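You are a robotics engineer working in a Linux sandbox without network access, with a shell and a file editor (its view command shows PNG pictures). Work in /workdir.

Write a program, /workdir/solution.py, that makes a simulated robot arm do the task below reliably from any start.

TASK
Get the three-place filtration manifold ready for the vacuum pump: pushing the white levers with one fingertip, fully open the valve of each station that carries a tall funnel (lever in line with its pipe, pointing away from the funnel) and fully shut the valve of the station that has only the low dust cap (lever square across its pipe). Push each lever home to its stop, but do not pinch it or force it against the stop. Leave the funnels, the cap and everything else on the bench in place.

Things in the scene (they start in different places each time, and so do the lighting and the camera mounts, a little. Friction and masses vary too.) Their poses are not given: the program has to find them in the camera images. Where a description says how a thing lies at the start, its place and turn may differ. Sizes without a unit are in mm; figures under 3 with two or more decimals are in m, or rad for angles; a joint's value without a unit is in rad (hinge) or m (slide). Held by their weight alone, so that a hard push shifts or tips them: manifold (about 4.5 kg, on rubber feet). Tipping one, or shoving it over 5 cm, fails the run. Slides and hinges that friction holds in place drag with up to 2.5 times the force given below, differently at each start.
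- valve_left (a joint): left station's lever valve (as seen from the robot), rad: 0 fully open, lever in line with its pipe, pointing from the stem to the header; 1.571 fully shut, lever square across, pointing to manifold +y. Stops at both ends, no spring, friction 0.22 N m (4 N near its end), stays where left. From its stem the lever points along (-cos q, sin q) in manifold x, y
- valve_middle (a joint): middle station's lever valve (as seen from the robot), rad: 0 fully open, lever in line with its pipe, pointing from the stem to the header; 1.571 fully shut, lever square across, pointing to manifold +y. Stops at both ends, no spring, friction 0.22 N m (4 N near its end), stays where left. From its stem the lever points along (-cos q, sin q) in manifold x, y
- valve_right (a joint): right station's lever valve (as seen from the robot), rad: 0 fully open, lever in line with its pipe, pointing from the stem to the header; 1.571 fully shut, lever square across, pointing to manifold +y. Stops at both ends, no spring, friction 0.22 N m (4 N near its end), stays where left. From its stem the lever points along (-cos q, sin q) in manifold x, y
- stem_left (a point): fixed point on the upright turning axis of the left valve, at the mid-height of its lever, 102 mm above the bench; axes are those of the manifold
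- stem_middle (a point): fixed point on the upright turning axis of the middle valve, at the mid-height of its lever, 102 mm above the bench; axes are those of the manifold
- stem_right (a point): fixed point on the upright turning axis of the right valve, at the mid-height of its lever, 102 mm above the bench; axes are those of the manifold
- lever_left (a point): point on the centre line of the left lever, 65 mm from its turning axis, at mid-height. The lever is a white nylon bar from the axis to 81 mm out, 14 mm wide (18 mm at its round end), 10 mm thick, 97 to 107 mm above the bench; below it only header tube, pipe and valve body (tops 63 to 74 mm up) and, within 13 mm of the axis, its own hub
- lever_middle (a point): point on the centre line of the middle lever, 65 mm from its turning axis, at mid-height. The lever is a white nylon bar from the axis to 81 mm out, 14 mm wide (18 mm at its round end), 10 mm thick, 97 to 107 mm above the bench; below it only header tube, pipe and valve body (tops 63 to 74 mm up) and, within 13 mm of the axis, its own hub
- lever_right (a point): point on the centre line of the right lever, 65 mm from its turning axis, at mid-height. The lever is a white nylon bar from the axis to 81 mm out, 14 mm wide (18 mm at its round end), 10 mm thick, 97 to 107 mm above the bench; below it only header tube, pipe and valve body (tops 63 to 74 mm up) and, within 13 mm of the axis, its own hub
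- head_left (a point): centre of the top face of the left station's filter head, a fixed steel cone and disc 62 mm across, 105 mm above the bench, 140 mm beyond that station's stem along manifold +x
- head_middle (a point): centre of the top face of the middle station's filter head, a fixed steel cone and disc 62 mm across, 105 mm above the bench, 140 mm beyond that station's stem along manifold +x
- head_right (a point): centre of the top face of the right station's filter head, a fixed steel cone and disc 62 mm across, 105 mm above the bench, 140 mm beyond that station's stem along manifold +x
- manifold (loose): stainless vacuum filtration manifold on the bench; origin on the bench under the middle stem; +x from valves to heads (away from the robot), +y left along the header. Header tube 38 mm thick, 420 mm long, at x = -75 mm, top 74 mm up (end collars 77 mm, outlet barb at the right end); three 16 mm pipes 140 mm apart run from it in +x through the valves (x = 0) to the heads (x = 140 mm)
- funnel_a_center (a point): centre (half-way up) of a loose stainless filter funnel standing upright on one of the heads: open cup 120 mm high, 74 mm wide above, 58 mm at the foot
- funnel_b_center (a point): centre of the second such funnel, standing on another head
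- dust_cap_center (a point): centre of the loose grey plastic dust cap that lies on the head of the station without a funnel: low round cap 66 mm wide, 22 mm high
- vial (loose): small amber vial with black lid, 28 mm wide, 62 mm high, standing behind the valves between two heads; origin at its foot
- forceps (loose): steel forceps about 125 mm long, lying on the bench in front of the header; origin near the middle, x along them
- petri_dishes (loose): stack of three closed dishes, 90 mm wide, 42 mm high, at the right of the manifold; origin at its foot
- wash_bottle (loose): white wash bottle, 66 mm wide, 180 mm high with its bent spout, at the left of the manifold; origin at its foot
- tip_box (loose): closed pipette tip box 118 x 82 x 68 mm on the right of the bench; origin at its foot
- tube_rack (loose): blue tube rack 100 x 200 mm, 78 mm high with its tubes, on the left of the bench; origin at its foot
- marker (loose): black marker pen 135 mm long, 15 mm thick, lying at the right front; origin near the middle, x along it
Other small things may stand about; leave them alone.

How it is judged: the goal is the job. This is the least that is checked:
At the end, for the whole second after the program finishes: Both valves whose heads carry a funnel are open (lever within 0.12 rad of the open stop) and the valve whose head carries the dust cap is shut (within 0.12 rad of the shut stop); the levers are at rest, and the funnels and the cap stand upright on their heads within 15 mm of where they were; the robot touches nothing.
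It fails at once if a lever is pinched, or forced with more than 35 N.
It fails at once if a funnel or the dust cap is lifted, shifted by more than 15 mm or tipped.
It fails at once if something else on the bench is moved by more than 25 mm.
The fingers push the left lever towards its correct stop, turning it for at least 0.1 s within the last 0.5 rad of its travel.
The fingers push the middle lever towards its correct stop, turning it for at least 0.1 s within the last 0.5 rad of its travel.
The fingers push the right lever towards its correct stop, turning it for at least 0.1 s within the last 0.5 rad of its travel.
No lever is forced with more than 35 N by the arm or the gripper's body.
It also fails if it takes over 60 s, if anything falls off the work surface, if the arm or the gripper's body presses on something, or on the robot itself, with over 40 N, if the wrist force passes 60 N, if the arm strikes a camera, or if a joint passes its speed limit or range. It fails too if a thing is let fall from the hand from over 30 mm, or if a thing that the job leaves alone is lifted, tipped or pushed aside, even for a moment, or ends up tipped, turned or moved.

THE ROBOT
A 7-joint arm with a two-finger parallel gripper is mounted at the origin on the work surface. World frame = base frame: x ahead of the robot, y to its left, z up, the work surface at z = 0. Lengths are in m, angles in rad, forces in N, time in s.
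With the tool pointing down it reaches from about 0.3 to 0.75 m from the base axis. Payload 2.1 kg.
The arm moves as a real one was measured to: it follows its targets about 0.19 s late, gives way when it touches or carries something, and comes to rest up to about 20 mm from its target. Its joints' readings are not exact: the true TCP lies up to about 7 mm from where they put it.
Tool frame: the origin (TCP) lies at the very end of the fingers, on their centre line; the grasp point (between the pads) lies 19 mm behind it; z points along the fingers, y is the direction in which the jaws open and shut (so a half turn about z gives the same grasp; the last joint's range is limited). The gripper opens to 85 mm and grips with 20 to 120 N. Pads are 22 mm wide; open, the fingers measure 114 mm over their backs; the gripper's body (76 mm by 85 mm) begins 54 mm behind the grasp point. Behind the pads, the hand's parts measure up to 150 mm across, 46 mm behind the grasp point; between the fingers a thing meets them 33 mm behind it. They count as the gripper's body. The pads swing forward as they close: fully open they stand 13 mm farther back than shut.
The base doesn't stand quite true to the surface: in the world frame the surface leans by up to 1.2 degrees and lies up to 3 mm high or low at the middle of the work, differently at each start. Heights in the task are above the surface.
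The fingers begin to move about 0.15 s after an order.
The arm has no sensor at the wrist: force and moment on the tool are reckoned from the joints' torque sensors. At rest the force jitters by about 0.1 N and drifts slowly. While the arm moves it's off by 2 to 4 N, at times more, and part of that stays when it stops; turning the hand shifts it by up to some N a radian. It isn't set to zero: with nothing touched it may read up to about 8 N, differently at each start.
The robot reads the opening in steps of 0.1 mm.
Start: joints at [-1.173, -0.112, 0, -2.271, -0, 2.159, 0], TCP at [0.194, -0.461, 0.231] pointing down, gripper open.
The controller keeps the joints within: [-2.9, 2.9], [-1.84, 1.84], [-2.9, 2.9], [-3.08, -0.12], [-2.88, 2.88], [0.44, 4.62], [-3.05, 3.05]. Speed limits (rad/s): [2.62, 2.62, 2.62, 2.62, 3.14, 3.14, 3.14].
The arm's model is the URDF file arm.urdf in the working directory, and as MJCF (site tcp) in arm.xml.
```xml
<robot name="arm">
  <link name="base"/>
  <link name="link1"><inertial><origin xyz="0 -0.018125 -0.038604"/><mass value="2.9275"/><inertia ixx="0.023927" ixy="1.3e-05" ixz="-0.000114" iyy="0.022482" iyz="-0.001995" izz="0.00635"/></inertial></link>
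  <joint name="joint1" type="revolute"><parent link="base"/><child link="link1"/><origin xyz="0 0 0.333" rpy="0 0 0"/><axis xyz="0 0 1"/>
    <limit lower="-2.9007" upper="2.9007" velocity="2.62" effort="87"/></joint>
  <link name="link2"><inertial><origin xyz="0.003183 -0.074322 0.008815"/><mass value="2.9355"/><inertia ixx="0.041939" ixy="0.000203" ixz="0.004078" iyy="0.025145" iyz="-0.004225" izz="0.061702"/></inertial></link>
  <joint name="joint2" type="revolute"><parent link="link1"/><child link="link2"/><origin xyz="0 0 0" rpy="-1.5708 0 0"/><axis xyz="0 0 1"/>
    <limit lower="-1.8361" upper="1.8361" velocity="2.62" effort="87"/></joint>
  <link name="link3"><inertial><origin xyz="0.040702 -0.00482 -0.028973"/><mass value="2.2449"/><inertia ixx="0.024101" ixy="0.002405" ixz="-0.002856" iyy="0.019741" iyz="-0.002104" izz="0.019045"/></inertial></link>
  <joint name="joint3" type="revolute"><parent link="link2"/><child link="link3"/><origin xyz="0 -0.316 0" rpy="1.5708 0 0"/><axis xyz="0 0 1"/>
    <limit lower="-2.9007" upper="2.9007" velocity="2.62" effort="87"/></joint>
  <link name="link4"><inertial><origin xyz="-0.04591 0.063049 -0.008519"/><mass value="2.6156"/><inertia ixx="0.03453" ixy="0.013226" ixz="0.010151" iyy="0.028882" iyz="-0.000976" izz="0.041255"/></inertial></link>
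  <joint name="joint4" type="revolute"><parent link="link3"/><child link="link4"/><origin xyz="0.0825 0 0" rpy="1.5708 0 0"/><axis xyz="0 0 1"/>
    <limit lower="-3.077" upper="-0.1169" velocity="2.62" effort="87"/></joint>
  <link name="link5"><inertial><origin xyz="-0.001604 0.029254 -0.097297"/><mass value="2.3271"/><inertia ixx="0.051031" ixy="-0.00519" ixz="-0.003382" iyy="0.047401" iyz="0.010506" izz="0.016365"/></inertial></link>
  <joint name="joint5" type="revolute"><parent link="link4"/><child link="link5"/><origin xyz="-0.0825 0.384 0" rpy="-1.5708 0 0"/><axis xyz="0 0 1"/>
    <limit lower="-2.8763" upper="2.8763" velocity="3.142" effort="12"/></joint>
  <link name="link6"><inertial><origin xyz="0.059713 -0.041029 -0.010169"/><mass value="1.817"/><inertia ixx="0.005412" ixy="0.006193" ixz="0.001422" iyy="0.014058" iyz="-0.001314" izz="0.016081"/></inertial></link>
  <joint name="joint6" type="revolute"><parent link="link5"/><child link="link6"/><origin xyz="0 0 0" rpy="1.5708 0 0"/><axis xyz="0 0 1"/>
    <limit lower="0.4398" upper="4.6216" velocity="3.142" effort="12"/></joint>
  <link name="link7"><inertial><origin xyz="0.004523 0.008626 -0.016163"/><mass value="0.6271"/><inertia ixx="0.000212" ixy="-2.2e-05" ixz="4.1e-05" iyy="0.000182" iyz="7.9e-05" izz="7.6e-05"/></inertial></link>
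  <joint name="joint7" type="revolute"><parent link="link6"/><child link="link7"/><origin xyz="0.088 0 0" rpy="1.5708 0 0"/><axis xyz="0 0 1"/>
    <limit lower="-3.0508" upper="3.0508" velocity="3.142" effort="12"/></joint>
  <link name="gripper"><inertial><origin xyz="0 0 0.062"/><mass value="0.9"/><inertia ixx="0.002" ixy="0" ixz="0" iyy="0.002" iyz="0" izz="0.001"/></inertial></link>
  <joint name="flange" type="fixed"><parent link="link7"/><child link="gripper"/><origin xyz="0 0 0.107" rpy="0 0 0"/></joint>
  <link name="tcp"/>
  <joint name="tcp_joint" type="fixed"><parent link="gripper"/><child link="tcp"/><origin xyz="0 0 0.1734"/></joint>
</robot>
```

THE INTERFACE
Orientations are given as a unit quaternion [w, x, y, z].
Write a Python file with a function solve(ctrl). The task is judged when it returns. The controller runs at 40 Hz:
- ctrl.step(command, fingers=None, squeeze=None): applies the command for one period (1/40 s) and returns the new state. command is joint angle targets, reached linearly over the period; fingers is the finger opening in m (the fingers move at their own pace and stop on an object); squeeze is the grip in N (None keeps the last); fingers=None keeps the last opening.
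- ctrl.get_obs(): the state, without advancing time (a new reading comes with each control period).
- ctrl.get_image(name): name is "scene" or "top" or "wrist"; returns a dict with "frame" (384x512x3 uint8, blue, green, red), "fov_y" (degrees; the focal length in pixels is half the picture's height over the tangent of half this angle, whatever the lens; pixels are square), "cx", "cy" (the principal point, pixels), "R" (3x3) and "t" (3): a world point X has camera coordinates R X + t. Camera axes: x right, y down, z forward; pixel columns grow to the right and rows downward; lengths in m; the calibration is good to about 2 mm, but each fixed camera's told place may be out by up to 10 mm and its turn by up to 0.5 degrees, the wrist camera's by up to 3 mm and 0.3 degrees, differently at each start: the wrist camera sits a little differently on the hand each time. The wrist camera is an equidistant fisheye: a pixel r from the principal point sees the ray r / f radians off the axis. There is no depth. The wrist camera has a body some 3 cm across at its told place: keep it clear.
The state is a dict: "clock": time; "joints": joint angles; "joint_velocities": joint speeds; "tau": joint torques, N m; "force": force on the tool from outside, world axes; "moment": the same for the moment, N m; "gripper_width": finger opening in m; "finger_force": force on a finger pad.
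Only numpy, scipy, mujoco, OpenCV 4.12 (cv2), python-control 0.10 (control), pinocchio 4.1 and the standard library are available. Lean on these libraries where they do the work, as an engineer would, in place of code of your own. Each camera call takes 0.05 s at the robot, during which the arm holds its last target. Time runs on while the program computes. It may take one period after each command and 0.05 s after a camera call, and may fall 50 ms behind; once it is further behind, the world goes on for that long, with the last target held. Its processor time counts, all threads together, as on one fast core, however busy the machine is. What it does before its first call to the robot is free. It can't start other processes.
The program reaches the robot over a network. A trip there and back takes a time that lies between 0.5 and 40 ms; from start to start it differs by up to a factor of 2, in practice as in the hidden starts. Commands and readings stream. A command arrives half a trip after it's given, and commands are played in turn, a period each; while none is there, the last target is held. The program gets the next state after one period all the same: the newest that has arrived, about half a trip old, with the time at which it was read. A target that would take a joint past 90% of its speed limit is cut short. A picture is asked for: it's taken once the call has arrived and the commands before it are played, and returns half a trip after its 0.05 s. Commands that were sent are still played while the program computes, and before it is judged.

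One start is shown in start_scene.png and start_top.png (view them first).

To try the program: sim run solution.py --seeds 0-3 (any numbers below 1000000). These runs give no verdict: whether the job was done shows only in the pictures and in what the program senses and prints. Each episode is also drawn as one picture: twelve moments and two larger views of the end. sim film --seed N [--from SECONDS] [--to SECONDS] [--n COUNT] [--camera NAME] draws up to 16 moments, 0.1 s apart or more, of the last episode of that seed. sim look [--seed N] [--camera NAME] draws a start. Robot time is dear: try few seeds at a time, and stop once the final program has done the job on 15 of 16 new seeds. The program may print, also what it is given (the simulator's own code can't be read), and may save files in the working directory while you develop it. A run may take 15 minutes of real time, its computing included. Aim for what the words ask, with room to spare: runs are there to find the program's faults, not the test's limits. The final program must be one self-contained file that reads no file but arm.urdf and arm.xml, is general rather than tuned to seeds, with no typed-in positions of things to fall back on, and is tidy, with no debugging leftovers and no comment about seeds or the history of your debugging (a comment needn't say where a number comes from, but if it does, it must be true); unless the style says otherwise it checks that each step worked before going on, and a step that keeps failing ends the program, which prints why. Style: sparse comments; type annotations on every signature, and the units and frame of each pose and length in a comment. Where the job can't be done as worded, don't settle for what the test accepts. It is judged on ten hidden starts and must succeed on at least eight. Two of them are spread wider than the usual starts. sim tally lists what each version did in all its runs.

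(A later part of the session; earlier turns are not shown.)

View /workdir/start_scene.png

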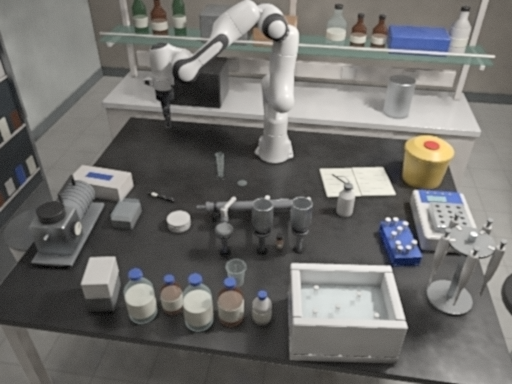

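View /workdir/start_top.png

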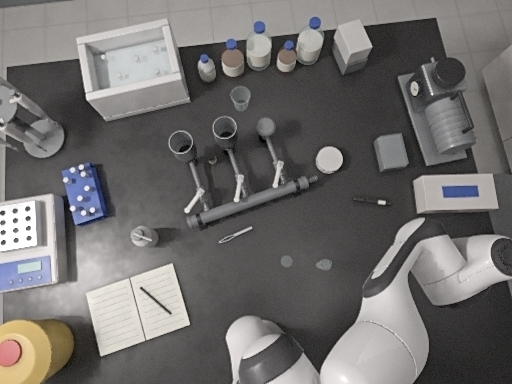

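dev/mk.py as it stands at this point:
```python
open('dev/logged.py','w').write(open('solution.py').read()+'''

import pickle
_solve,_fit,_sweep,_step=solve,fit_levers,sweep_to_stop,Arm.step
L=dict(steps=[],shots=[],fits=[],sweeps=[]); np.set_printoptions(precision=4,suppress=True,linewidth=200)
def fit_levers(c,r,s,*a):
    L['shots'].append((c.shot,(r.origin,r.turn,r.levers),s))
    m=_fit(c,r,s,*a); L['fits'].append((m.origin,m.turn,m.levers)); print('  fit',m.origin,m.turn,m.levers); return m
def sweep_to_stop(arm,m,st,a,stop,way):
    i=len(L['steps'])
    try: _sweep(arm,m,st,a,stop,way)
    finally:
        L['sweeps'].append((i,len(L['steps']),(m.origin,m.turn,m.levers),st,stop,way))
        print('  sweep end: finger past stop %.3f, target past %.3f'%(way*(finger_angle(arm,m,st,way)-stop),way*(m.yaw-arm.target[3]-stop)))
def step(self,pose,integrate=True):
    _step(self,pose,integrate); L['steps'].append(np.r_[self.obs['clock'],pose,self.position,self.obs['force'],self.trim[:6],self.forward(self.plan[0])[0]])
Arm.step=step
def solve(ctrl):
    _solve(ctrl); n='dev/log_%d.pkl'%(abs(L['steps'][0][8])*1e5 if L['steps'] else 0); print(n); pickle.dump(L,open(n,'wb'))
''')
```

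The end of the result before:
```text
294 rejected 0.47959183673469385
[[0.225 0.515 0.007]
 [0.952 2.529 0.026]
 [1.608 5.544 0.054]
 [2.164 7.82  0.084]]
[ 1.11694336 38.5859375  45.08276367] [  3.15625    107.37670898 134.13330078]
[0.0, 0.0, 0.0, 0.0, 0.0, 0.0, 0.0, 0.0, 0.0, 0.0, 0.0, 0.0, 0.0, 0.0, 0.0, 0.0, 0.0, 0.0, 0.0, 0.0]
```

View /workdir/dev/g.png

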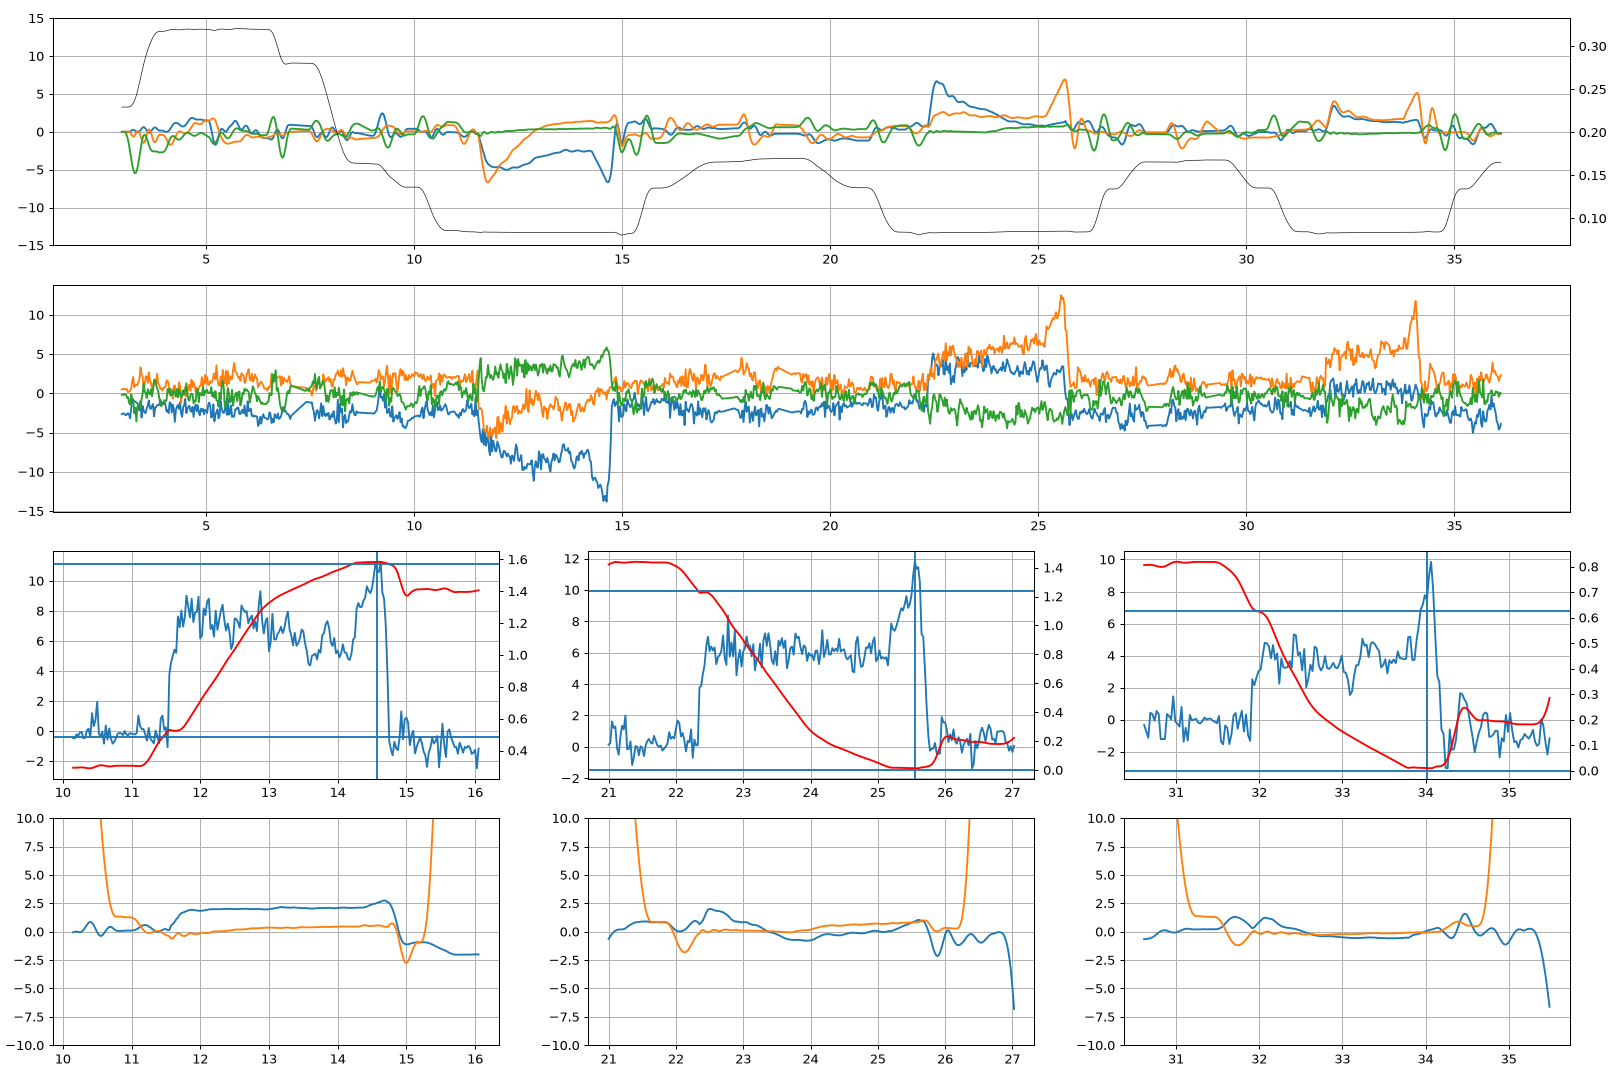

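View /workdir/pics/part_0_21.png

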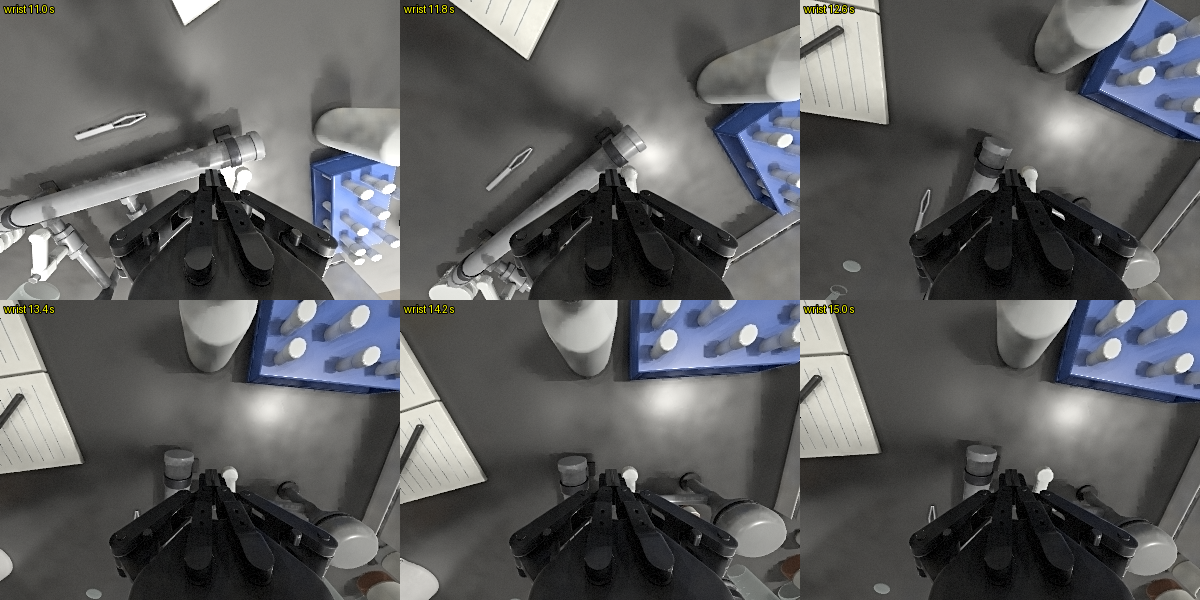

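```bash
cd /workdir; sed -i "s/self.forward(self.plan\[0\])\[0\]\]/self.forward(self.plan[0])[0],self.obs['finger_force'],self.obs['gripper_width']]/; s/^        print('  sweep end/        print('  finger force, width',np.array(L['steps'][i:])[::16,-2:].T)\n&/" dev/mk.py; python dev/mk.py; sim run dev/logged.py --seeds 63; sim run dev/logged.py --seeds 80
```

```text
seed 63: ran (37.0 s, 4.57 s of it while the program computed)
  peaks (forces smoothed over 0.04 s; joint_speed as a share of its limit): {'wrist_N': 11.67, 'joint_speed': 0.61}
  printed:
      fit [ 0.5281  0.1047 -0.0038] [-0.0122  0.0004  0.0042] [0.3864 1.0623 0.669 ]
      fit [0.5267 0.1097 0.0003] [-0.0122  0.0004  0.0052] [0.3853 1.0633 0.669 ]
      finger force, width [[ 0.      0.      2.0231  1.8375  1.8708  2.3495]
     [ 0.      0.     -0.     -0.     -0.     -0.    ]]
      sweep end: finger past stop -0.034, target past 0.058
    wrist view: the levers' edges do not fit (knob 64%, all 69%, bench at -0.004 m)
      fit [ 0.5277  0.1081 -0.0025] [-0.0122  0.0004  0.0045] [0.0197 1.0579 0.669 ]
    left valve: 0.020 rad from open
      fit [ 0.5274  0.1103 -0.0019] [-0.0122  0.0004  0.0044] [-0.0011  1.0561  0.6785]
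      finger force, width [[ 0.      0.      3.0457  2.9033  2.8354  2.7487  2.6757  2.7018  3.905 ]
     [ 0.      0.     -0.     -0.     -0.     -0.     -0.     -0.     -0.    ]]
      sweep end: finger past stop -0.028, target past 0.059
      fit [ 0.528   0.1102 -0.0013] [-0.0123  0.0004  0.0069] [-0.0017  0.0163  0.6718]
    middle valve: 0.016 rad from open
      fit [ 0.5289  0.1103 -0.0046] [-0.0123  0.0004  0.0069] [-0.0017  0.0197  0.6763]
      finger force, width [[ 0.      0.      2.1111  2.3208  2.3537  2.2795  2.2835  2.288   4.3643]
     [ 0.      0.     -0.     -0.     -0.     -0.     -0.     -0.     -0.    ]]
      sweep end: finger past stop 0.013, target past 0.090
      fit [ 0.529   0.1113 -0.006 ] [-0.0123  0.0004  0.0075] [-0.0017  0.0153  1.5766]
    right valve: 0.006 rad from shut
    all three valves are set
    dev/log_277604.pkl
seed 63 drawn, picture: /workdir/pics/film_10_63.png
1 run
seed 80: ran (36.19 s, 3.99 s of it while the program computed)
  peaks (forces smoothed over 0.04 s; joint_speed as a share of its limit): {'wrist_N': 13.84, 'joint_speed': 0.6}
  printed:
      fit [ 0.4892 -0.1445 -0.0047] [-0.0099  0.0001 -0.4928] [0.8697 0.9435 1.0274]
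      fit [ 0.4902 -0.1384 -0.003 ] [-0.0099  0.0001 -0.49  ] [0.865  0.9426 1.0274]
      finger force, width [[ 0.      0.      2.6644  2.5097  2.4794  2.4202  2.4547  3.4801]
     [ 0.      0.     -0.     -0.     -0.     -0.     -0.     -0.    ]]
      sweep end: finger past stop -0.034, target past 0.076
      fit [ 0.4907 -0.1386 -0.0031] [-0.0099  0.0001 -0.4896] [0.0066 0.9328 1.0274]
    left valve: 0.007 rad from open
      fit [ 0.4911 -0.1388 -0.0045] [-0.0099  0.0001 -0.489 ] [-0.0066  0.9299  1.0294]
      finger force, width [[ 0.      0.      3.4872  3.7893  3.7644  3.7721  3.7418  5.1207]
     [ 0.      0.     -0.     -0.     -0.     -0.     -0.     -0.    ]]
      sweep end: finger past stop 0.019, target past 0.116
      fit [ 0.4912 -0.1383 -0.0053] [-0.0099  0.0001 -0.4897] [-0.0056  1.5729  1.0274]
    middle valve: 0.002 rad from shut
      fit [ 0.4903 -0.1386 -0.0061] [-0.0099  0.0001 -0.4866] [-0.0056  1.5796  1.0347]
      finger force, width [[ 0.      0.      3.6849  3.6571  3.6917  3.4917  3.4287  3.3713  4.2525]
     [ 0.      0.     -0.     -0.     -0.     -0.     -0.     -0.     -0.    ]]
      sweep end: finger past stop -0.037, target past 0.075
      fit [ 0.4922 -0.1376 -0.008 ] [-0.0098  0.0001 -0.4839] [-0.0056  1.5766 -0.0071]
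    right valve: 0.007 rad from open
    all three valves are set
    dev/log_81796.pkl
seed 80 drawn, picture: /workdir/pics/film_11_80.png
1 run
```

```bash
cd /workdir; cat solution.py; awk 'length>120' solution.py
```

```text
"""Set the three lever valves of a filtration manifold: open under a funnel, shut under the dust cap.

Lengths are in m, angles in rad, forces in N. "World" is the robot's base frame. "Manifold" has its
origin on the bench under the middle stem, +x towards the heads and +y left along the header.
"""
from __future__ import annotations

from collections import deque
from dataclasses import dataclass
from typing import Any

import cv2
import mujoco
import numpy as np
from scipy.optimize import least_squares
from scipy.spatial.transform import Rotation

Array = np.ndarray

NAMES = ("left", "middle", "right")
ALL_STATIONS = [0, 1, 2]
STATION_Y = np.array([0.14, 0.0, -0.14])  # m, manifold y of the stems
OPEN, SHUT = 0.0, np.pi / 2  # rad, lever angles at the stops
LEVER_Z = 0.102  # m, manifold z of a lever's mid-height
LEVER_HALF_WIDTH, LEVER_HALF_THICKNESS = 0.007, 0.005  # m
KNOB_REACH, KNOB_RADIUS = 0.072, 0.009  # m, the lever's round end: centre from the stem, radius
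HEAD_X = 0.14  # m, manifold x of the heads
RIM_Z, RIM_RADIUS = 0.225, 0.036  # m, a funnel's rim: manifold z, radius at mid-wall
OUTLINE_POINTS = 14  # per edge of a lever
EDGE_SQUARENESS = (0.55, 0.2, 0.2)  # knob and sides: widening when seen aslant, as a share of a square edge's

PUSH_REACH = 0.066  # m, from the stem along the lever to the fingertip
PUSH_OFFSET = KNOB_RADIUS + 0.013  # m, from the lever's centre line to the TCP when they touch
PUSH_Z, CLEAR_Z = 0.088, 0.140  # m, manifold z of the TCP: beside a lever, and above the levers
TRANSIT_Z = 0.32  # m, world z of the TCP over the rest of the bench
RUN_UP = 0.19  # rad about the stem, gap between finger and lever on the way down and up
SWEEP_RATE, CREEP_RATE = 0.6, 0.18  # rad/s about the stem
CREEP_ZONE, OVERRUN = 0.14, 0.30  # rad before the stop, and the most the target may pass it by
STOP_FORCE, MAX_FORCE, BUMP_FORCE = 3.0, 20.0, 10.0  # N: over the drag; in all; in free motion
HOME_TOLERANCE = 0.05  # rad
ATTEMPTS = 3
LAST_START = 47.0  # s, latest clock at which a push still fits in the time allowed

DT = 1 / 40  # s
LAG_STEPS = 4  # periods by which the arm follows its targets, given the feed-forward

# The arm acts as springs and dampers at its joints and flange, with dry friction (fitted to logged motion).
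JOINT_STIFFNESS = np.diag([37.0, 25.0, 45.0, 22.0, 35.0, 23.0, 11.0])  # N m/rad
JOINT_DAMPING = np.diag([5.5, 5.8, 6.9, 5.3, 3.0, 2.4, 1.4])  # N m s/rad
JOINT_FRICTION = np.array([0.88, 1.06, 0.89, 0.84, 0.8, 0.67, 0.53])  # N m
FLANGE_STIFFNESS = np.diag(np.repeat((370.0, 13.4), 3))  # N/m, N m/rad
FLANGE_DAMPING = np.diag(np.repeat((36.0, 1.9), 3))  # N s/m, N m s/rad
P_GAIN, I_GAIN, D_GAIN = 1.0, 1.5, 0.1
FRICTION_SHARE = 0.75


class Failure(Exception):
    """A step did not work."""


@dataclass
class View:
    """A look with the wrist camera, and how far it may correct what was known before."""

    spot: tuple[float, float, float]  # m, manifold frame: where the TCP goes
    stations: list[int]  # in the picture
    slack: float  # m
    spread: tuple[float, float, float]  # rad: roll, pitch, yaw


# The joints' reading errors change across the bench, so each lever is measured again from close by.
OVERVIEW = View((0.0, 0.03, 0.28), ALL_STATIONS, 0.05, (0.015, 0.005, 0.06))
CLOSE_UPS = [View((0.005, y, 0.17), stations, 0.02, (0.001, 0.001, 0.005))
             for y, stations in ((0.15, [0, 1]), (0.04, ALL_STATIONS), (-0.075, [1, 2]))]


@dataclass
class Camera:
    """One picture with its calibration."""

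    shot: dict[str, Any]
    fisheye: bool

    @property
    def position(self) -> Array:  # m, world
        return -np.asarray(self.shot["R"]).T @ np.asarray(self.shot["t"])

    def whiteness(self, points: Array) -> Array:
        """Darkest colour channel at a grid of points (rows x columns x 3; m, world)."""
        shot = self.shot
        local = points @ np.asarray(shot["R"]).T + np.asarray(shot["t"])
        focal = shot["frame"].shape[0] / 2 / np.tan(np.radians(shot["fov_y"]) / 2)
        off_axis = np.maximum(np.linalg.norm(local[..., :2], axis=-1), 1e-9)
        scale = np.arctan2(off_axis, local[..., 2]) / off_axis if self.fisheye else 1 / local[..., 2]
        pixels = focal * scale[..., None] * local[..., :2] + (shot["cx"], shot["cy"])
        image = shot["frame"].min(axis=2).astype(np.float32)
        return cv2.remap(image, pixels.astype(np.float32), None, cv2.INTER_LINEAR)


@dataclass
class Manifold:
    """Pose of the manifold and the angles of its levers."""

    origin: Array  # m, world
    turn: Array  # rad, world: roll, pitch, yaw
    levers: Array  # rad, left to right

    @property
    def yaw(self) -> float:  # rad, world
        return float(self.turn[2])

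    @property
    def axes(self) -> Array:  # the manifold's axes as columns, world
        return Rotation.from_euler("xyz", self.turn).as_matrix()

    def to_world(self, points: Array) -> Array:  # m, manifold to world
        return self.origin + points @ self.axes.T

    def lever_frame(self, station: int, angle: float) -> tuple[Array, Array]:
        """Stem (m, world), and as world rows: along the lever, its way when shutting, up."""
        c, s = np.cos(angle), np.sin(angle)
        rows = np.array([[-c, s, 0.0], [s, c, 0.0], [0.0, 0.0, 1.0]]) @ self.axes.T
        return self.to_world(np.array([0.0, STATION_Y[station], LEVER_Z])), rows


def bar_response(plane: Array, angle: float, cell: float) -> Array:
    """How much each cell (m wide) of a plan view looks like the stem of a lever at this angle."""
    half = int(0.094 / cell)
    x, y = np.mgrid[-half:half + 1, -half:half + 1] * cell
    along = -x * np.cos(angle) + y * np.sin(angle)
    across = x * np.sin(angle) + y * np.cos(angle)
    distance = np.hypot(along - np.clip(along, -0.004, KNOB_REACH + 0.002), across)
    core = (distance < 0.005) & (along > 0.008)  # leaves out the grey nut on the stem
    surround = (distance > 0.011) & (distance < 0.017)
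    inner, outer = along < 0.04, along >= 0.04
    pairs = [(part, part & side) for part in (inner, outer) for side in (across > 0, across <= 0)]
    pairs += [(along < 0.02, along < -0.012), (along > KNOB_REACH - 0.003, along > KNOB_REACH + 0.01)]
    contrasts = []
    for bar, beside in pairs:
        inside, outside = core & bar, surround & beside
        kernel = inside / inside.sum() - outside / outside.sum()
        contrasts.append(cv2.filter2D(plane, -1, kernel.astype(np.float32)))
    return (np.min(contrasts, axis=0) + np.mean(contrasts, axis=0)) / 2


def search_levers(camera: Camera, around: Manifold, stations: list[int], slack: float, max_turn: float) -> Manifold:
    """Find these stations' levers as a row of white bars within slack (m) and max_turn (rad) of a guess."""
    cell = 0.003  # m
    margins = (0.095 + STATION_Y[0] * np.sin(max_turn), 0.095 + STATION_Y[0])
    xs, ys = (np.arange(-slack - margin, slack + margin, cell) for margin in margins)
    grid = np.stack(np.meshgrid(xs, ys, [LEVER_Z], indexing="ij"), axis=-1)[:, :, 0]
    within = np.abs(grid[..., :2]).max(axis=-1) < slack
    plane = camera.whiteness(around.to_world(grid))
    angles = np.arange(OPEN - max_turn - 0.1, SHUT + max_turn + 0.1, 0.07)
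    responses = np.array([bar_response(plane, angle, cell) for angle in angles])

    best_score, best = 0.0, None
    for turn in np.linspace(-max_turn, max_turn, 1 + 2 * round(max_turn / 0.015)):
        allowed = (angles + turn > OPEN - 0.1) & (angles + turn < SHUT + 0.1)
        strongest = responses[allowed].max(axis=0)
        shifts = np.outer(STATION_Y[stations], (-np.sin(turn), np.cos(turn))) / cell
        stems = [cv2.warpAffine(strongest, np.array([[1, 0, -j], [0, 1, -i]]), plane.shape[::-1])
                 for i, j in shifts]
        score = within * (np.mean(stems, axis=0) + np.min(stems, axis=0)) / 2
        peak = np.unravel_index(score.argmax(), score.shape)
        if score[peak] > best_score:
            levers = around.levers.copy()
            levers[stations] = [angles[allowed][responses[allowed, i, j].argmax()] + turn
                                for i, j in np.rint(peak + shifts).astype(int)]
            origin = around.to_world(grid[peak] * (1, 1, 0))
            best_score, best = score[peak], Manifold(origin, around.turn + (0, 0, turn), levers)
    if best is None or best_score < 20:
        raise Failure(f"no row of levers in view (contrast {best_score:.0f})")
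    return best


def lever_outline(manifold: Manifold, stations: list[int]) -> tuple[Array, Array]:
    """Points (m) and outward normals, world, at mid-height: per lever, its knob and then each side."""
    arc = np.linspace(-1.7, 1.7, OUTLINE_POINTS)
    radial = np.column_stack([np.cos(arc), np.sin(arc), np.zeros_like(arc)])
    points, normals = [radial * KNOB_RADIUS + (KNOB_REACH, 0, 0)], [radial]
    for side in (-1, 1):
        edge = side * LEVER_HALF_WIDTH
        points.append(np.linspace((0.022, edge, 0), (0.058, edge, 0), OUTLINE_POINTS))
        normals.append(np.tile((0, side, 0), (OUTLINE_POINTS, 1)))
    frames = [manifold.lever_frame(station, manifold.levers[station]) for station in stations]
    return (np.vstack([stem + np.vstack(points) @ rows for stem, rows in frames]),
            np.vstack([np.vstack(normals) @ rows for _, rows in frames]))


def edge_errors(manifold: Manifold, stations: list[int], eye: Array, rays: Array) -> Array:
    """Distances, in standard deviations, from the levers' silhouettes to rays from the eye (m, world)."""
    points, normals = lever_outline(manifold, stations)
    up = manifold.axes[:, 2]
    slopes = rays / (rays @ up)[:, None]
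    gaps = np.sum((eye + slopes * ((points - eye) @ up)[:, None] - points) * normals, axis=1)
    slant = LEVER_HALF_THICKNESS * np.sum(slopes * normals, axis=1)  # positive on the side facing the eye
    bulge = np.abs(slant) * np.tile(np.repeat(EDGE_SQUARENESS, OUTLINE_POINTS), len(stations))
    return (gaps - bulge) / np.hypot(0.0005, 0.8 * np.maximum(slant, 0))  # a shaded flank hides its edge


def fit_levers(camera: Camera, rough: Manifold, stations: list[int], prior: Array, spread: Array) -> Manifold:
    """Fit the manifold's pose and these stations' levers to their edges, its turn held to prior +-spread (rad)."""
    start = state = np.r_[rough.origin, rough.turn, rough.levers]
    eye = camera.position

    def misfit(trial: Array, rays: Array, strength: Array, cutoff: float) -> Array:
        errors = edge_errors(Manifold(*np.split(trial, 3)), stations, eye, rays)
        return np.r_[strength * cutoff * np.arctan(errors / cutoff), (trial[3:6] - prior) / spread, trial - start]

    for window in (0.008, 0.006, 0.004, 0.004):  # m, either side of the expected edge
        points, normals = lever_outline(Manifold(*np.split(state, 3)), stations)
        offsets = np.arange(-window, window, 0.0002) + 0.001
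        probes = points[:, None] + offsets[None, :, None] * normals[:, None]
        profiles = cv2.GaussianBlur(camera.whiteness(probes), (0, 1), 3, borderType=cv2.BORDER_REPLICATE)
        fall = -np.gradient(profiles, axis=1) * profiles
        rays = probes[np.arange(len(points)), fall.argmax(axis=1)] - eye
        strength = 0.5 * np.clip(fall.max(axis=1) / max(np.median(fall.max(axis=1)), 1.0), 0, 1)
        state = least_squares(misfit, state, args=(rays, strength, window / 0.002), x_scale="jac", max_nfev=8).x
    fitted = Manifold(*np.split(state, 3))
    matched = np.abs(edge_errors(fitted, stations, eye, rays)).reshape(len(stations), 3, -1) < 2.5
    knob, whole = matched[:, 0].mean(axis=1).min(), matched.mean(axis=(1, 2)).min()
    if knob < 0.55 or whole < 0.7 or abs(fitted.origin[2]) > 0.025:
        raise Failure(f"the levers' edges do not fit (knob {knob:.0%}, all {whole:.0%}, bench at {state[2]:.3f} m)")
    return fitted


def measure(camera: Camera, known: Manifold, view: View) -> Manifold:
    """Improve what is known of the manifold from one wrist picture."""
    rough = search_levers(camera, known, view.stations, view.slack, 2 * view.spread[2])
    return fit_levers(camera, rough, view.stations, known.turn, np.array(view.spread))


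def rim_contrast(camera: Camera, manifold: Manifold, station: int) -> float:
    """How clearly a thin bright ring shows where a funnel on this station would have its rim."""
    arc = np.linspace(0, 2 * np.pi, 48, endpoint=False)
    circle = np.column_stack([np.cos(arc), np.sin(arc), np.zeros_like(arc)])
    slack = np.mgrid[-14:15, -14:15, 0:1].reshape(3, -1).T * 0.0015
    centres = slack + (HEAD_X, STATION_Y[station], RIM_Z)
    inner, ring, outer = (camera.whiteness(manifold.to_world(centres[:, None] + circle * (RIM_RADIUS + step)))
                          for step in (-0.006, 0.0, 0.006))
    return float(np.median(ring - (inner + outer) / 2, axis=1).max())


def choose_stops(camera: Camera, manifold: Manifold) -> list[float]:
    """The stop (rad) that each lever belongs at: shut where there is no funnel, otherwise open."""
    rims = np.array([rim_contrast(camera, manifold, station) for station in ALL_STATIONS])
    cap, weaker_funnel, _ = np.argsort(rims)
    if rims[weaker_funnel] < 3 * max(rims[cap], 3.0):
        raise Failure(f"cannot tell the funnels from the cap (rim contrasts {rims.round(0)})")
    return [SHUT if station == cap else OPEN for station in ALL_STATIONS]


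class Arm:
    """Moves the shut, downward-pointing hand. A pose is TCP x, y, z (m) and yaw (rad), world."""

    def __init__(self, ctrl: Any) -> None:
        self.model = mujoco.MjModel.from_xml_path("arm.xml")
        self.data = mujoco.MjData(self.model)
        self.ctrl = ctrl
        self.obs = ctrl.get_obs()
        joints = np.array(self.obs["joints"])
        position, axes = self.forward(joints)
        self.target = np.r_[position, np.arctan2(axes[1, 0], axes[0, 0])]
        self.plan = deque([self.inverse(self.target, joints)] * LAG_STEPS, maxlen=LAG_STEPS)  # rad, joints
        self.forces = deque([np.array(self.obs["force"])], maxlen=5)
        self.trim = np.zeros(7)  # N m, integral action against steady loads
        self.friction = np.zeros(7)  # N m, friction being offset

    @property
    def position(self) -> Array:  # m, world
        return self.forward(self.obs["joints"])[0]

    @property
    def force(self) -> Array:  # N, world, smoothed, with the sensor's offset
        return np.mean(self.forces, axis=0)

    def forward(self, joints: Array) -> tuple[Array, Array]:
        """TCP position (m) and axes, world."""
        self.data.qpos[:] = joints
        mujoco.mj_kinematics(self.model, self.data)
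        site = self.data.site("tcp")
        return site.xpos.copy(), site.xmat.reshape(3, 3).copy()

    def inverse(self, pose: Array, near: Array) -> Array:
        """Joints (rad) for a pose, close to the given ones, with joint 3 held."""
        joints, free = near.copy(), [0, 1, 3, 4, 5, 6]
        turn = Rotation.from_euler("xz", (np.pi, pose[3]))
        jacobian = np.zeros((6, 7))
        for _ in range(3):
            position, axes = self.forward(joints)
            error = np.r_[pose[:3] - position, (turn * Rotation.from_matrix(axes.T)).as_rotvec()]
            mujoco.mj_comPos(self.model, self.data)
            mujoco.mj_jacSite(self.model, self.data, jacobian[:3], jacobian[3:], self.model.site("tcp").id)
            part = jacobian[:, free]
            joints[free] += np.linalg.solve(part.T @ part + 1e-4 * np.eye(6), part.T @ error)
        return np.clip(joints, self.model.jnt_range[:, 0] + 0.1, self.model.jnt_range[:, 1] - 0.1)

    def impedance(self, joints: Array) -> tuple[Array, Array, Array]:
        """Stiffness, damping and inertia (SI, per rad) that the joints feel in this posture."""
        self.data.qpos[:] = joints
        mujoco.mj_forward(self.model, self.data)
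        jacobian, inertia = np.zeros((6, 7)), np.zeros((7, 7))
        mujoco.mj_jacBody(self.model, self.data, jacobian[:3], jacobian[3:], self.model.body("gripper").id)
        for row, unit in zip(inertia, np.eye(7)):
            mujoco.mj_mulM(self.model, self.data, row, unit)
        return (JOINT_STIFFNESS + jacobian.T @ FLANGE_STIFFNESS @ jacobian,
                JOINT_DAMPING + jacobian.T @ FLANGE_DAMPING @ jacobian, inertia)

    def step(self, pose: Array, integrate: bool = True) -> None:
        """Track a pose for one period: the arm's dynamics fed forward, PID action on the joints' error."""
        joints = self.inverse(pose, self.plan[-1])
        velocity = (joints - self.plan[-1]) / DT
        acceleration = np.clip((joints - 2 * self.plan[-1] + self.plan[-2]) / DT**2, -3.0, 3.0)
        error = self.plan[0] - self.obs["joints"]
        error_rate = (self.plan[1] - self.plan[0]) / DT - self.obs["joint_velocities"]
        stiffness, damping, inertia = self.impedance(joints)
        if integrate:
            self.trim = np.clip(self.trim + I_GAIN * DT * stiffness @ error, -8.0, 8.0)
        sliding = np.tanh((velocity + 2.0 * error) / 0.012)
        self.friction += 0.5 * (FRICTION_SHARE * JOINT_FRICTION * sliding - self.friction)
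        lead = np.linalg.solve(stiffness, inertia @ acceleration + damping @ velocity + self.friction + self.trim)
        command = joints + lead + P_GAIN * error + D_GAIN * error_rate
        self.obs = self.ctrl.step(command, fingers=0.0, squeeze=20.0)
        self.target = pose
        self.plan.append(joints)
        self.forces.append(np.array(self.obs["force"]))

    def move(self, pose: Array, speed: float, guarded: bool = True) -> None:
        """Go straight to a pose at a mean speed (m/s); when guarded, fail on meeting something."""
        start, unloaded = self.target, self.force
        length = np.linalg.norm(pose[:3] - start[:3])
        duration = max(length / speed, 3.0 * np.sqrt(length), abs(pose[3] - start[3]) / 0.9, 0.3)
        for phase in np.linspace(0, 1, int(duration / DT) + 1)[1:]:
            self.step(start + (pose - start) * phase**3 * (10 - 15 * phase + 6 * phase**2))
            if guarded and np.linalg.norm(self.force - unloaded) > BUMP_FORCE:
                raise Failure("the hand met something on its way")

    def settle(self, tolerance: float) -> None:
        """Hold the target until the TCP is within the tolerance (m) of it and nearly still."""
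        for count in range(int(2.5 / DT)):
            before = self.position
            self.step(self.target)
            still = np.linalg.norm(self.position - before) < 0.012 * DT
            if count >= LAG_STEPS and still and np.linalg.norm(self.position - self.target[:3]) < tolerance:
                return
        raise Failure("the hand did not reach its target")

    def picture(self, name: str) -> Camera:
        return Camera(self.ctrl.get_image(name), fisheye=name == "wrist")


def push_pose(manifold: Manifold, station: int, angle: float, way: float, height: float) -> Array:
    """Hand pose with one finger's back on a lever at this angle; way is +1 to shut it, -1 to open it."""
    stem, rows = manifold.lever_frame(station, angle)
    return np.r_[stem + (PUSH_REACH, -way * PUSH_OFFSET, height - LEVER_Z) @ rows, manifold.yaw - angle]


def finger_angle(arm: Arm, manifold: Manifold, station: int, way: float) -> float:
    """Angle (rad) that a lever touching the finger has now."""
    stem, rows = manifold.lever_frame(station, OPEN)
    along, across, _ = rows @ (arm.position - stem)
    return float(np.arctan2(across, along) + way * np.arcsin(min(PUSH_OFFSET / np.hypot(along, across), 1.0)))


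def sweep_to_stop(arm: Arm, manifold: Manifold, station: int, angle: float, stop: float, way: float) -> None:
    """Carry the finger round the stem from this angle (rad) until the stop is felt."""
    unloaded, rate = arm.force, 0.0
    drags, gaps = deque([0.0], maxlen=16), deque([np.inf], maxlen=10)
    while (remaining := way * (stop - angle)) > -OVERRUN:
        wanted = np.clip(CREEP_RATE + 2.5 * (remaining - CREEP_ZONE), CREEP_RATE, SWEEP_RATE)
        rate = min(wanted, rate + 1.5 * DT)
        angle += way * rate * DT
        gaps.append(way * (stop - finger_angle(arm, manifold, station, way)))
        near_stop, stalled = gaps[-1] < CREEP_ZONE, gaps[0] - gaps[-1] < 0.01
        arm.step(push_pose(manifold, station, angle, way, PUSH_Z), integrate=not near_stop)
        load = arm.force - unloaded
        resistance = -way * load @ manifold.lever_frame(station, angle)[1][1]
        if np.linalg.norm(load) > MAX_FORCE:
            raise Failure("the lever resists too much")
        if not near_stop:
            drags.append(resistance)
        elif stalled and resistance > np.median(drags) + STOP_FORCE:
            return


def back_off(arm: Arm, manifold: Manifold, station: int, start: float, way: float) -> None:
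    """Draw the finger back from the lever, but not beyond the angle (rad) at which it came down."""
    travel = way * (finger_angle(arm, manifold, station, way) - start)
    behind = start + way * max(travel - RUN_UP, 0.0)
    arm.move(push_pose(manifold, station, behind, way, PUSH_Z), speed=0.05, guarded=False)
    for _ in range(LAG_STEPS):
        arm.step(arm.target)


def push_lever(arm: Arm, manifold: Manifold, station: int, stop: float) -> None:
    """Lower the finger behind a lever, push it to its stop, then back off and rise."""
    way = 1.0 if stop == SHUT else -1.0
    start = manifold.levers[station] - way * RUN_UP
    above = push_pose(manifold, station, start, way, CLEAR_Z)
    try:
        arm.move(above, speed=0.16)
        arm.settle(0.004)
        arm.move(push_pose(manifold, station, start, way, PUSH_Z), speed=0.06)
        arm.settle(0.004)
        unloaded_trim = arm.trim
        try:
            sweep_to_stop(arm, manifold, station, start, stop, way)
        finally:
            arm.trim = unloaded_trim
            back_off(arm, manifold, station, start, way)
    finally:
        arm.move(np.r_[arm.target[:2], max(above[2], arm.target[2]), arm.target[3]], speed=0.1, guarded=False)


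def inspect(arm: Arm, manifold: Manifold, view: View) -> Manifold:
    """Go and measure the manifold with the wrist camera, from spots nearby if a picture will not do."""
    for shift in ((0, 0, 0), (0, -0.04, 0.04), (0.02, 0.04, 0.07), (0.04, 0, 0.1)):  # m, manifold: moves the glare
        arm.move(np.r_[manifold.to_world(np.add(view.spot, shift)), manifold.yaw], speed=0.16, guarded=False)
        arm.settle(0.008)
        camera = arm.picture("wrist")
        try:
            return measure(camera, manifold, view)
        except Failure as failure:
            print(f"wrist view: {failure}")
    raise Failure("the wrist camera cannot measure the levers")


def survey(arm: Arm) -> tuple[Manifold, list[float]]:
    """Find the manifold within the arm's reach, and each lever's stop, with the top camera."""
    reach = Manifold(np.array([0.525, 0.0, 0.0]), np.zeros(3), np.zeros(3))
    for _ in range(ATTEMPTS):
        camera = arm.picture("top")
        try:
            manifold = search_levers(camera, reach, ALL_STATIONS, 0.25, 1.0)
            return manifold, choose_stops(camera, manifold)
        except Failure as failure:
            print(f"top view: {failure}")
    raise Failure("the top camera cannot make out the manifold")


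def set_valve(arm: Arm, manifold: Manifold, station: int, stop: float) -> Manifold:
    """Push one lever until the wrist camera sees it at its stop; returns the latest measurement."""
    manifold = inspect(arm, manifold, CLOSE_UPS[station])
    for _ in range(ATTEMPTS):
        if arm.obs["clock"] > LAST_START:
            raise Failure(f"no time left for the {NAMES[station]} valve")
        try:
            push_lever(arm, manifold, station, stop)
        except Failure as failure:
            print(f"{NAMES[station]} valve: {failure}")
        manifold = inspect(arm, manifold, CLOSE_UPS[station])
        miss = abs(manifold.levers[station] - stop)
        print(f"{NAMES[station]} valve: {miss:.3f} rad from {'shut' if stop == SHUT else 'open'}")
        if miss < HOME_TOLERANCE:
            return manifold
    raise Failure(f"the {NAMES[station]} lever does not reach its stop")


def solve(ctrl: Any) -> None:
    arm = Arm(ctrl)
    try:
        manifold, stops = survey(arm)
        arm.move(np.r_[arm.target[:2], TRANSIT_Z, arm.target[3]], speed=0.15, guarded=False)
        arm.move(np.r_[manifold.to_world(np.array(OVERVIEW.spot))[:2], TRANSIT_Z, manifold.yaw], speed=0.28, guarded=False)
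        manifold = inspect(arm, manifold, OVERVIEW)
        for station, stop in enumerate(stops):
            manifold = set_valve(arm, manifold, station, stop)
        if np.abs(manifold.levers - stops).max() > 1.5 * HOME_TOLERANCE:
            raise Failure(f"a lever has left its stop (angles {manifold.levers.round(2)} rad)")
        print("all three valves are set")
    except Failure as failure:
        print(f"stopped: {failure}")
        arm.move(np.r_[manifold.to_world(np.array(OVERVIEW.spot))[:2], TRANSIT_Z, manifold.yaw], speed=0.28, guarded=False)
```

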